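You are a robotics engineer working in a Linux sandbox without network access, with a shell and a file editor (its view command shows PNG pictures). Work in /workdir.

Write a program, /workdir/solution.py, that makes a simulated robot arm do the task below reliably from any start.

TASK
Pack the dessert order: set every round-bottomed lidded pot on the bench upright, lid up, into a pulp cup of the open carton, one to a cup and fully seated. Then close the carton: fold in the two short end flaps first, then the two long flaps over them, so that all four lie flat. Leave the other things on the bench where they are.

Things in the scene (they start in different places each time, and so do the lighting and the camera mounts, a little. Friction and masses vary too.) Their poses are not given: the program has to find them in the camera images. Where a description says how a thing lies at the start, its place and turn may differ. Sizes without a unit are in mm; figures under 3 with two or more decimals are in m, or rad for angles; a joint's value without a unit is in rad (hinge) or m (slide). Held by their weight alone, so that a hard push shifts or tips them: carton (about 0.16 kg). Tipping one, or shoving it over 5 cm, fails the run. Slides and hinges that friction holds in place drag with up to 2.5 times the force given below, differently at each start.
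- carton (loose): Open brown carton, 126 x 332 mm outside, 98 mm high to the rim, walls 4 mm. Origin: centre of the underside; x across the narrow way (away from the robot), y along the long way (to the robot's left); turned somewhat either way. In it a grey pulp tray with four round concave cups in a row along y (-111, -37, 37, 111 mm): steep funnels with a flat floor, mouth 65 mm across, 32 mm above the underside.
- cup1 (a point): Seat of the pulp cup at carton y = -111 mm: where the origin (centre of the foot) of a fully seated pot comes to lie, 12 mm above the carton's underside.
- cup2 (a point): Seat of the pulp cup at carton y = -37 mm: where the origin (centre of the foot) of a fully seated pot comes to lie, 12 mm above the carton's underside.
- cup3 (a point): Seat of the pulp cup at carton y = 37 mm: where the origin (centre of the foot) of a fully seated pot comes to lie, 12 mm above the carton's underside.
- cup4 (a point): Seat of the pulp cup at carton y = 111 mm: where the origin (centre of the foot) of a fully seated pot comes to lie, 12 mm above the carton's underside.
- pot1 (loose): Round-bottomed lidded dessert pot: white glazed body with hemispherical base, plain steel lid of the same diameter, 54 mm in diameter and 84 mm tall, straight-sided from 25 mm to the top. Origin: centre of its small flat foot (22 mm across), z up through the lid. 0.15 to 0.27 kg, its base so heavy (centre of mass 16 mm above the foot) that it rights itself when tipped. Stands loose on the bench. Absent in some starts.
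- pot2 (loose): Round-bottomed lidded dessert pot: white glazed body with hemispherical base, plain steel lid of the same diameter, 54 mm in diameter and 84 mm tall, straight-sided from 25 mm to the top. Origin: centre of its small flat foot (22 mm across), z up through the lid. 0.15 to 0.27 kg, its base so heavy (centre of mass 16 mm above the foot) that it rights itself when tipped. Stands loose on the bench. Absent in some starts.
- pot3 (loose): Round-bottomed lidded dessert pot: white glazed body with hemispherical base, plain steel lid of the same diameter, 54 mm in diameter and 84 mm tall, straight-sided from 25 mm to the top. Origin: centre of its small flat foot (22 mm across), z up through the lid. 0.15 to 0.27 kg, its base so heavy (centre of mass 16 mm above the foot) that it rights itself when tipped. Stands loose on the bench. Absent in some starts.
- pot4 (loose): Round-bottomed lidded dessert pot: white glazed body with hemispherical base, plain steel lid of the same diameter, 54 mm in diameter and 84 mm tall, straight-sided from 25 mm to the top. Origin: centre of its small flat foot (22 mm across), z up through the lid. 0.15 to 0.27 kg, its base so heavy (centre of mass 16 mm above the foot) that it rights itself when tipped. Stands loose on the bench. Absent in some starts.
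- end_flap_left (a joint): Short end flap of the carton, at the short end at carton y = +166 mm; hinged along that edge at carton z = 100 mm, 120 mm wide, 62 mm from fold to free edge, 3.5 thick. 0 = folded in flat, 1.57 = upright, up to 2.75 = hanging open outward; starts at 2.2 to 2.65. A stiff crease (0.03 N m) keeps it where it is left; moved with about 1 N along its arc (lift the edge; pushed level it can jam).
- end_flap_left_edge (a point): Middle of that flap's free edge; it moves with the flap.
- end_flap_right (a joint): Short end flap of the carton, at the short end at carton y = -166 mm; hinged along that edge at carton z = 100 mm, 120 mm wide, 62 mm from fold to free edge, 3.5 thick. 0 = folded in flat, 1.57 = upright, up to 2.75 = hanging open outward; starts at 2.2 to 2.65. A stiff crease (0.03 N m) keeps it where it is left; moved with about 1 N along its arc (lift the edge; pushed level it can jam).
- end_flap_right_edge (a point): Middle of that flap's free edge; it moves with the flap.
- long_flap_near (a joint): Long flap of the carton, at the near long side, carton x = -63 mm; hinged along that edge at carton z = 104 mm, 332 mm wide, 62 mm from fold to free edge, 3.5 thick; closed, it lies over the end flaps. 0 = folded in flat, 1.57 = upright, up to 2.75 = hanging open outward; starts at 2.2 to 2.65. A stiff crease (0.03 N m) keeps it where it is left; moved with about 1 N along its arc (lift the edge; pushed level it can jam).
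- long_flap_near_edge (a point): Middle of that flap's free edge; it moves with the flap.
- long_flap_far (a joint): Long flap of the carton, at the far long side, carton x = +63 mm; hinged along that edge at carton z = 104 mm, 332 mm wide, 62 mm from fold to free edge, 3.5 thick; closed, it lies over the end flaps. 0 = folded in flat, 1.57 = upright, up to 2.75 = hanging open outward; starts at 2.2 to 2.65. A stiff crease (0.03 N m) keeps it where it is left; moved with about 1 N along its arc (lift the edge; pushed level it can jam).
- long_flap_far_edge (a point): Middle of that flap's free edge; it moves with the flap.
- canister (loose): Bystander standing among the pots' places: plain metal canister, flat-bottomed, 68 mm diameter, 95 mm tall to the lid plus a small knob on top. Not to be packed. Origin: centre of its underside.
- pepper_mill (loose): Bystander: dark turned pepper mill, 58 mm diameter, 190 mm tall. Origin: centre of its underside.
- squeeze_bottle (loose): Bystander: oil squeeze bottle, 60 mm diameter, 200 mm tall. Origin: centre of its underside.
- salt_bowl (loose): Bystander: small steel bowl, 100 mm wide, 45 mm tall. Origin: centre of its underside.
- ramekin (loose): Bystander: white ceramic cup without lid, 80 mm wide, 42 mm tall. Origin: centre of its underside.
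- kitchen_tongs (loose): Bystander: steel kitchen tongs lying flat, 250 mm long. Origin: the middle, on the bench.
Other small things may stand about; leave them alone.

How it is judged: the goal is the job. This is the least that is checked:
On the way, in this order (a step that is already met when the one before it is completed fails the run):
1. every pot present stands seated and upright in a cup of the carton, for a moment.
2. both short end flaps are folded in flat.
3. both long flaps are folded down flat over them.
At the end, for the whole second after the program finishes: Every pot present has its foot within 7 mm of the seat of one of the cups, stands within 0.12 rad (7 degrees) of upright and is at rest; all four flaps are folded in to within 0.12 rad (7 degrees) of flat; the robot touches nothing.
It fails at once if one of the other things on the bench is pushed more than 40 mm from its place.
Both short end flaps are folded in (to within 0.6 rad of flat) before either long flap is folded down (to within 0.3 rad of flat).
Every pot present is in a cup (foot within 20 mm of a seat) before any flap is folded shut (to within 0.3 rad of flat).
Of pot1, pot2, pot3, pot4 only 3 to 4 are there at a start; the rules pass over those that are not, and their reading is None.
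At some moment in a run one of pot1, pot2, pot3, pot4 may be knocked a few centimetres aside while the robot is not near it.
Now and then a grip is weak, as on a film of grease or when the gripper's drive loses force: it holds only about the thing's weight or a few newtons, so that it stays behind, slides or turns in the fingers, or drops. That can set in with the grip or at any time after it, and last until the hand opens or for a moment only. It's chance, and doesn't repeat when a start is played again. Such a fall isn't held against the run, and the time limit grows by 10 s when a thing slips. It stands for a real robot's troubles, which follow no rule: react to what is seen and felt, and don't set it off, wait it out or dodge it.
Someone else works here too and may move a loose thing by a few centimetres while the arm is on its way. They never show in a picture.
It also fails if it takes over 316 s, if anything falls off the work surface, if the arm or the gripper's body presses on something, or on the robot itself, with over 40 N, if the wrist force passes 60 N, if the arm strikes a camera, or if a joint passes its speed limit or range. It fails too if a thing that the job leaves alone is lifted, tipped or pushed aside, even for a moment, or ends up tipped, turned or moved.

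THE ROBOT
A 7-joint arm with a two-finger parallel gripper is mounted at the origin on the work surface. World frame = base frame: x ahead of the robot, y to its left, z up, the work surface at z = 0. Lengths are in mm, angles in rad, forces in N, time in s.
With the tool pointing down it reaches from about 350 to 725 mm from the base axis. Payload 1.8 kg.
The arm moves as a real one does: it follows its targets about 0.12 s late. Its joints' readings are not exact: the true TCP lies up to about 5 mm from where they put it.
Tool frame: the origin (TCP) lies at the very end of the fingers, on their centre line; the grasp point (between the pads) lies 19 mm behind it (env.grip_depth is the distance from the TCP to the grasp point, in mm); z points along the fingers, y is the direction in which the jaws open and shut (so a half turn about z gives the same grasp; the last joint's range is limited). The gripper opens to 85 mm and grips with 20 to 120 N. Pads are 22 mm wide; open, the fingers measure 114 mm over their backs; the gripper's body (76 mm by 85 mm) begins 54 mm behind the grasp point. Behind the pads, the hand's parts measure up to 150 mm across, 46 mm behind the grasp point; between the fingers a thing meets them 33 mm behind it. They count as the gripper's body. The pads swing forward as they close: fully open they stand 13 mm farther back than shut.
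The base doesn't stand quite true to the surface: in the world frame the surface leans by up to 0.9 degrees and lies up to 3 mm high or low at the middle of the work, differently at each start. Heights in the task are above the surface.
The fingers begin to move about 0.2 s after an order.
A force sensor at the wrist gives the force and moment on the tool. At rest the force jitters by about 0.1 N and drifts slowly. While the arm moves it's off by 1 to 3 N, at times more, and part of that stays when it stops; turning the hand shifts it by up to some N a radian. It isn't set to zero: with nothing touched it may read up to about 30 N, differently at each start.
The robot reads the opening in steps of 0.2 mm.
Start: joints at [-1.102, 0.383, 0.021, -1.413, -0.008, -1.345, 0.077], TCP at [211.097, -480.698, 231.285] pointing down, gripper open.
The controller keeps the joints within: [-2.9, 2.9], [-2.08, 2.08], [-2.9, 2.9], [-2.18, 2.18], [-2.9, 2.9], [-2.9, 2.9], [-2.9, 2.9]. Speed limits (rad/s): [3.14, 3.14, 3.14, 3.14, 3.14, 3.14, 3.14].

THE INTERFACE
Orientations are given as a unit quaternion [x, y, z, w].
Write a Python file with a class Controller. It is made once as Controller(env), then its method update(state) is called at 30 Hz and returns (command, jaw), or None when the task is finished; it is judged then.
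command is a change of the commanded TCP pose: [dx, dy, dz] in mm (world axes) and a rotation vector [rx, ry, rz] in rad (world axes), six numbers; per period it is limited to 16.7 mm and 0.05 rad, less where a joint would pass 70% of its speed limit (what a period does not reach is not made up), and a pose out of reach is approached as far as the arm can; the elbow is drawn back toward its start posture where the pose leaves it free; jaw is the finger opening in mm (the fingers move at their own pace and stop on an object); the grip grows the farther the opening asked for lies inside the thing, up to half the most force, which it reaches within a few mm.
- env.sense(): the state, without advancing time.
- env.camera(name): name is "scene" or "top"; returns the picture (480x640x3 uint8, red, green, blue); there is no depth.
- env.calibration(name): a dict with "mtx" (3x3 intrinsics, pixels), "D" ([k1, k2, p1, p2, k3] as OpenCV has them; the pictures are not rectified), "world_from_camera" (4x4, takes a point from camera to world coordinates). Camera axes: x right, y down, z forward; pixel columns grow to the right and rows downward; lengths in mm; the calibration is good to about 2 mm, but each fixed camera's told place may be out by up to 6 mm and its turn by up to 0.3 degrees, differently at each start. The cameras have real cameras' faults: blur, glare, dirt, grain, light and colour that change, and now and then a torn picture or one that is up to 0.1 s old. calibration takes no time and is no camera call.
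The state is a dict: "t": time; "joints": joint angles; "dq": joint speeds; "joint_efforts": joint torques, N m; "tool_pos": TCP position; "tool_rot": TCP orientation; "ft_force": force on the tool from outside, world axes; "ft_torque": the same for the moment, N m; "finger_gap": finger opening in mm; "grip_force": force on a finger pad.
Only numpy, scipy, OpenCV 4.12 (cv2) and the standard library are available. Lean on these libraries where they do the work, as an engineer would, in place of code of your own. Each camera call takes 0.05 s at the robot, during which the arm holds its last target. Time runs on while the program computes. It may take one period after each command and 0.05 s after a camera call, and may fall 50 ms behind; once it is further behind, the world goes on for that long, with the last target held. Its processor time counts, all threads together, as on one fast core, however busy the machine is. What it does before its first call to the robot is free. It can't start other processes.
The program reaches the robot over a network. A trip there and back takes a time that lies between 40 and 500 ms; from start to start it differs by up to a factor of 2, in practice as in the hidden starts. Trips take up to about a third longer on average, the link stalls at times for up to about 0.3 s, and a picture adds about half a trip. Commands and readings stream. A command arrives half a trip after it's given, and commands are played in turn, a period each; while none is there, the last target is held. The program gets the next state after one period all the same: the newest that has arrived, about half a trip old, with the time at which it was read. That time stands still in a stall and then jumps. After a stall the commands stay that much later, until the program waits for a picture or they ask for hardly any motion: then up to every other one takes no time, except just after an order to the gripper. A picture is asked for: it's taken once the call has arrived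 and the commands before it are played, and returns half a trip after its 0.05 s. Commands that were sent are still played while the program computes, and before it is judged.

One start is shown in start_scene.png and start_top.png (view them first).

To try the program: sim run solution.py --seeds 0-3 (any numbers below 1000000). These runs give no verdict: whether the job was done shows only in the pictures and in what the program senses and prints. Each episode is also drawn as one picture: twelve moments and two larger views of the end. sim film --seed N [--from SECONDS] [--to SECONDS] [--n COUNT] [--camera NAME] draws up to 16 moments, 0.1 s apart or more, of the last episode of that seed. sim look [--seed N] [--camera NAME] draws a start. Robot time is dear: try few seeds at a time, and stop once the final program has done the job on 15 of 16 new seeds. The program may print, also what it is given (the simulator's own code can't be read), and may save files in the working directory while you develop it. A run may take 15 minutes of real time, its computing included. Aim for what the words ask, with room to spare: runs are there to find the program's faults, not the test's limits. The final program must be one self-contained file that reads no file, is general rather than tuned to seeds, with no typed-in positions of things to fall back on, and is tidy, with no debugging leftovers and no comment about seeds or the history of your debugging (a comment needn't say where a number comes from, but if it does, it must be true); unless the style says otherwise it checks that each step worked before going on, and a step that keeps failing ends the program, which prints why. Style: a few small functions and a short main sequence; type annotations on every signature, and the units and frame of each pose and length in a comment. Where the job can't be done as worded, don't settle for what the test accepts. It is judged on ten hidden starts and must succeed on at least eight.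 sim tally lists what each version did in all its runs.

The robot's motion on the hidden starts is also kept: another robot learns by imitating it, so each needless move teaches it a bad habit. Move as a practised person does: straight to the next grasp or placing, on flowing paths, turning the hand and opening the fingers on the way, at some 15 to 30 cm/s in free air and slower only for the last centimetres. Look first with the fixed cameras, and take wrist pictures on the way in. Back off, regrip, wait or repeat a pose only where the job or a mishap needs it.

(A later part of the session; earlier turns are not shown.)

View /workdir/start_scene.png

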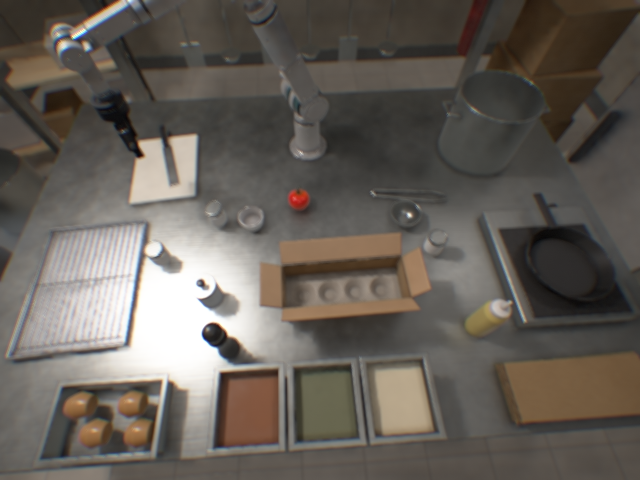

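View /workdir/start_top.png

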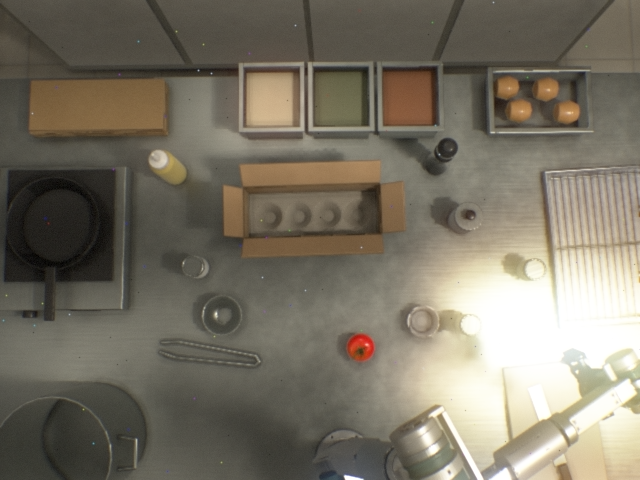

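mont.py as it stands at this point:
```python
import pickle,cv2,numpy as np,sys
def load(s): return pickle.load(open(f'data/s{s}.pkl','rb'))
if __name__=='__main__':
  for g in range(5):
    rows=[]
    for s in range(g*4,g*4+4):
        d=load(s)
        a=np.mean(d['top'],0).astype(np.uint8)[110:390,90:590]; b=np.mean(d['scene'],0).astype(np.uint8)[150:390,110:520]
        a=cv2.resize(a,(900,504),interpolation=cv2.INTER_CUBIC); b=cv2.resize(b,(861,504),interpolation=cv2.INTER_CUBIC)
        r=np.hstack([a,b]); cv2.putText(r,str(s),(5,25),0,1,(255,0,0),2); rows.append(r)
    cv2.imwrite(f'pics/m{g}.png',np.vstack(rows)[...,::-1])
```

```bash
cd /workdir; cat > t_brown.py <<'E'
from mont import *
def brown(im):
    f=cv2.GaussianBlur(cv2.medianBlur(im,3).astype(np.float32),(0,0),0.7)+8
    l=np.log(f); return l[...,0]-l[...,2], l[...,0]-l[...,1]
rows=[]
for s in (2,3,8,11,14,6,15,18):
    d=load(s); r=[]
    for c,sl in (('top',np.s_[110:390,90:590]),('scene',np.s_[130:410,110:560])):
        a,b=brown(d[c][0]); a=a-np.median(a[sl]); b=b-np.median(b[sl])
        r.append(np.clip(a[sl]*300+60,0,255))
    rows.append(np.hstack(r))
cv2.imwrite('pics/t.png',np.hstack([np.vstack(rows[:4]),np.vstack(rows[4:])]))
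for s in range(20):
    d=load(s); print(s,d['cal_top']['world_from_camera'][:3,3].round(),d['cal_scene']['world_from_camera'][:3,3].round(),d['cal_top']['mtx'][0],d['cal_scene']['mtx'][0],d['cal_scene']['D'][:2],d['cal_top']['D'][:2])
E
python3 t_brown.py
cat > t_zoom.py <<'E'
from mont import *
rows=[]
for s in (6,8,13,11):
    d=load(s)
    rows.append(np.hstack([cv2.resize(im[180:330,390:560],None,fx=4,fy=4,interpolation=cv2.INTER_CUBIC) for im in (d['top'][0],np.mean(d['top'],0).astype(np.uint8))]))
cv2.imwrite('pics/t2.png',np.vstack(rows[:3])[...,::-1])
E
python3 t_zoom.py
```

View /workdir/pics/t.png

View /workdir/pics/t2.png

```text
0 [ 383.  -10. 1539.] [937. -27. 919.] [608.8   0.  334.7] [330.26666667   0.         319.5       ] [-0.0033  0.0014] [-0.0148  0.    ]
1 [ 384.   15. 1559.] [950. -40. 872.] [608.8   0.  334.7] [330.26666667   0.         319.5       ] [-0.0033  0.0014] [-0.0148  0.    ]
2 [ 372.   14. 1562.] [953. -23. 902.] [608.8   0.  334.7] [330.26666667   0.         319.5       ] [-0.0033  0.0014] [-0.0148  0.    ]
3 [ 366.    7. 1559.] [941. -32. 908.] [608.8   0.  334.7] [330.26666667   0.         319.5       ] [-0.0033  0.0014] [-0.0148  0.    ]
4 [ 380.    5. 1565.] [960.  -1. 902.] [608.8   0.  334.7] [330.26666667   0.         319.5       ] [-0.0033  0.0014] [-0.0148  0.    ]
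5 [ 375.    5. 1547.] [943. -43. 901.] [608.8   0.  334.7] [330.26666667   0.         319.5       ] [-0.0033  0.0014] [-0.0148  0.    ]
6 [ 418.   -5. 1554.] [948. -27. 906.] [608.8   0.  334.7] [330.26666667   0.         319.5       ] [-0.0033  0.0014] [-0.0148  0.    ]
7 [ 351.  -15. 1541.] [924. -47. 881.] [608.8   0.  334.7] [330.26666667   0.         319.5       ] [-0.0033  0.0014] [-0.0148  0.    ]
8 [ 405.   24. 1553.] [974. -19. 874.] [608.8   0.  334.7] [330.26666667   0.         319.5       ] [-0.0033  0.0014] [-0.0148  0.    ]
9 [ 391.   21. 1562.] [953.  -8. 884.] [608.8   0.  334.7] [330.26666667   0.         319.5       ] [-0.0033  0.0014] [-0.0148  0.    ]
10 [ 418.   -5. 1570.] [949. -20. 897.] [608.8   0.  334.7] [330.26666667   0.         319.5       ] [-0.0033  0.0014] [-0.0148  0.    ]
11 [ 363.   13. 1564.] [926.   2. 901.] [608.8   0.  334.7] [330.26666667   0.         319.5       ] [-0.0033  0.0014] [-0.0148  0.    ]
12 [ 369.   31. 1550.] [934.  -7. 918.] [608.8   0.  334.7] [330.26666667   0.         319.5       ] [-0.0033  0.0014] [-0.0148  0.    ]
13 [ 413.    4. 1565.] [968. -22. 902.] [608.8   0.  334.7] [330.26666667   0.         319.5       ] [-0.0033  0.0014] [-0.0148  0.    ]
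14 [ 385.   22. 1554.] [949. -25. 899.] [608.8   0.  334.7] [330.26666667   0.         319.5       ] [-0.0033  0.0014] [-0.0148  0.    ]
15 [ 368.   -0. 1560.] [936. -54. 886.] [608.8   0.  334.7] [330.26666667   0.         319.5       ] [-0.0033  0.0014] [-0.0148  0.    ]
16 [3.790e+02 1.000e+00 1.562e+03] [963. -17. 891.] [608.8   0.  334.7] [330.26666667   0.         319.5       ] [-0.0033  0.0014] [-0.0148  0.    ]
17 [ 398.    7. 1548.] [946. -45. 903.] [608.8   0.  334.7] [330.26666667   0.         319.5       ] [-0.0033  0.0014] [-0.0148  0.    ]
18 [ 366.   -8. 1561.] [938. -18. 890.] [608.8   0.  334.7] [330.26666667   0.         319.5       ] [-0.0033  0.0014] [-0.0148  0.    ]
19 [ 385.   -6. 1555.] [957. -32. 896.] [608.8   0.  334.7] [330.26666667   0.         319.5       ] [-0.0033  0.0014] [-0.0148  0.    ]
[ WARN:0@0.218] global loadsave.cpp:1063 imwrite_ Unsupported depth image for selected encoder is fallbacked to CV_8U.
```

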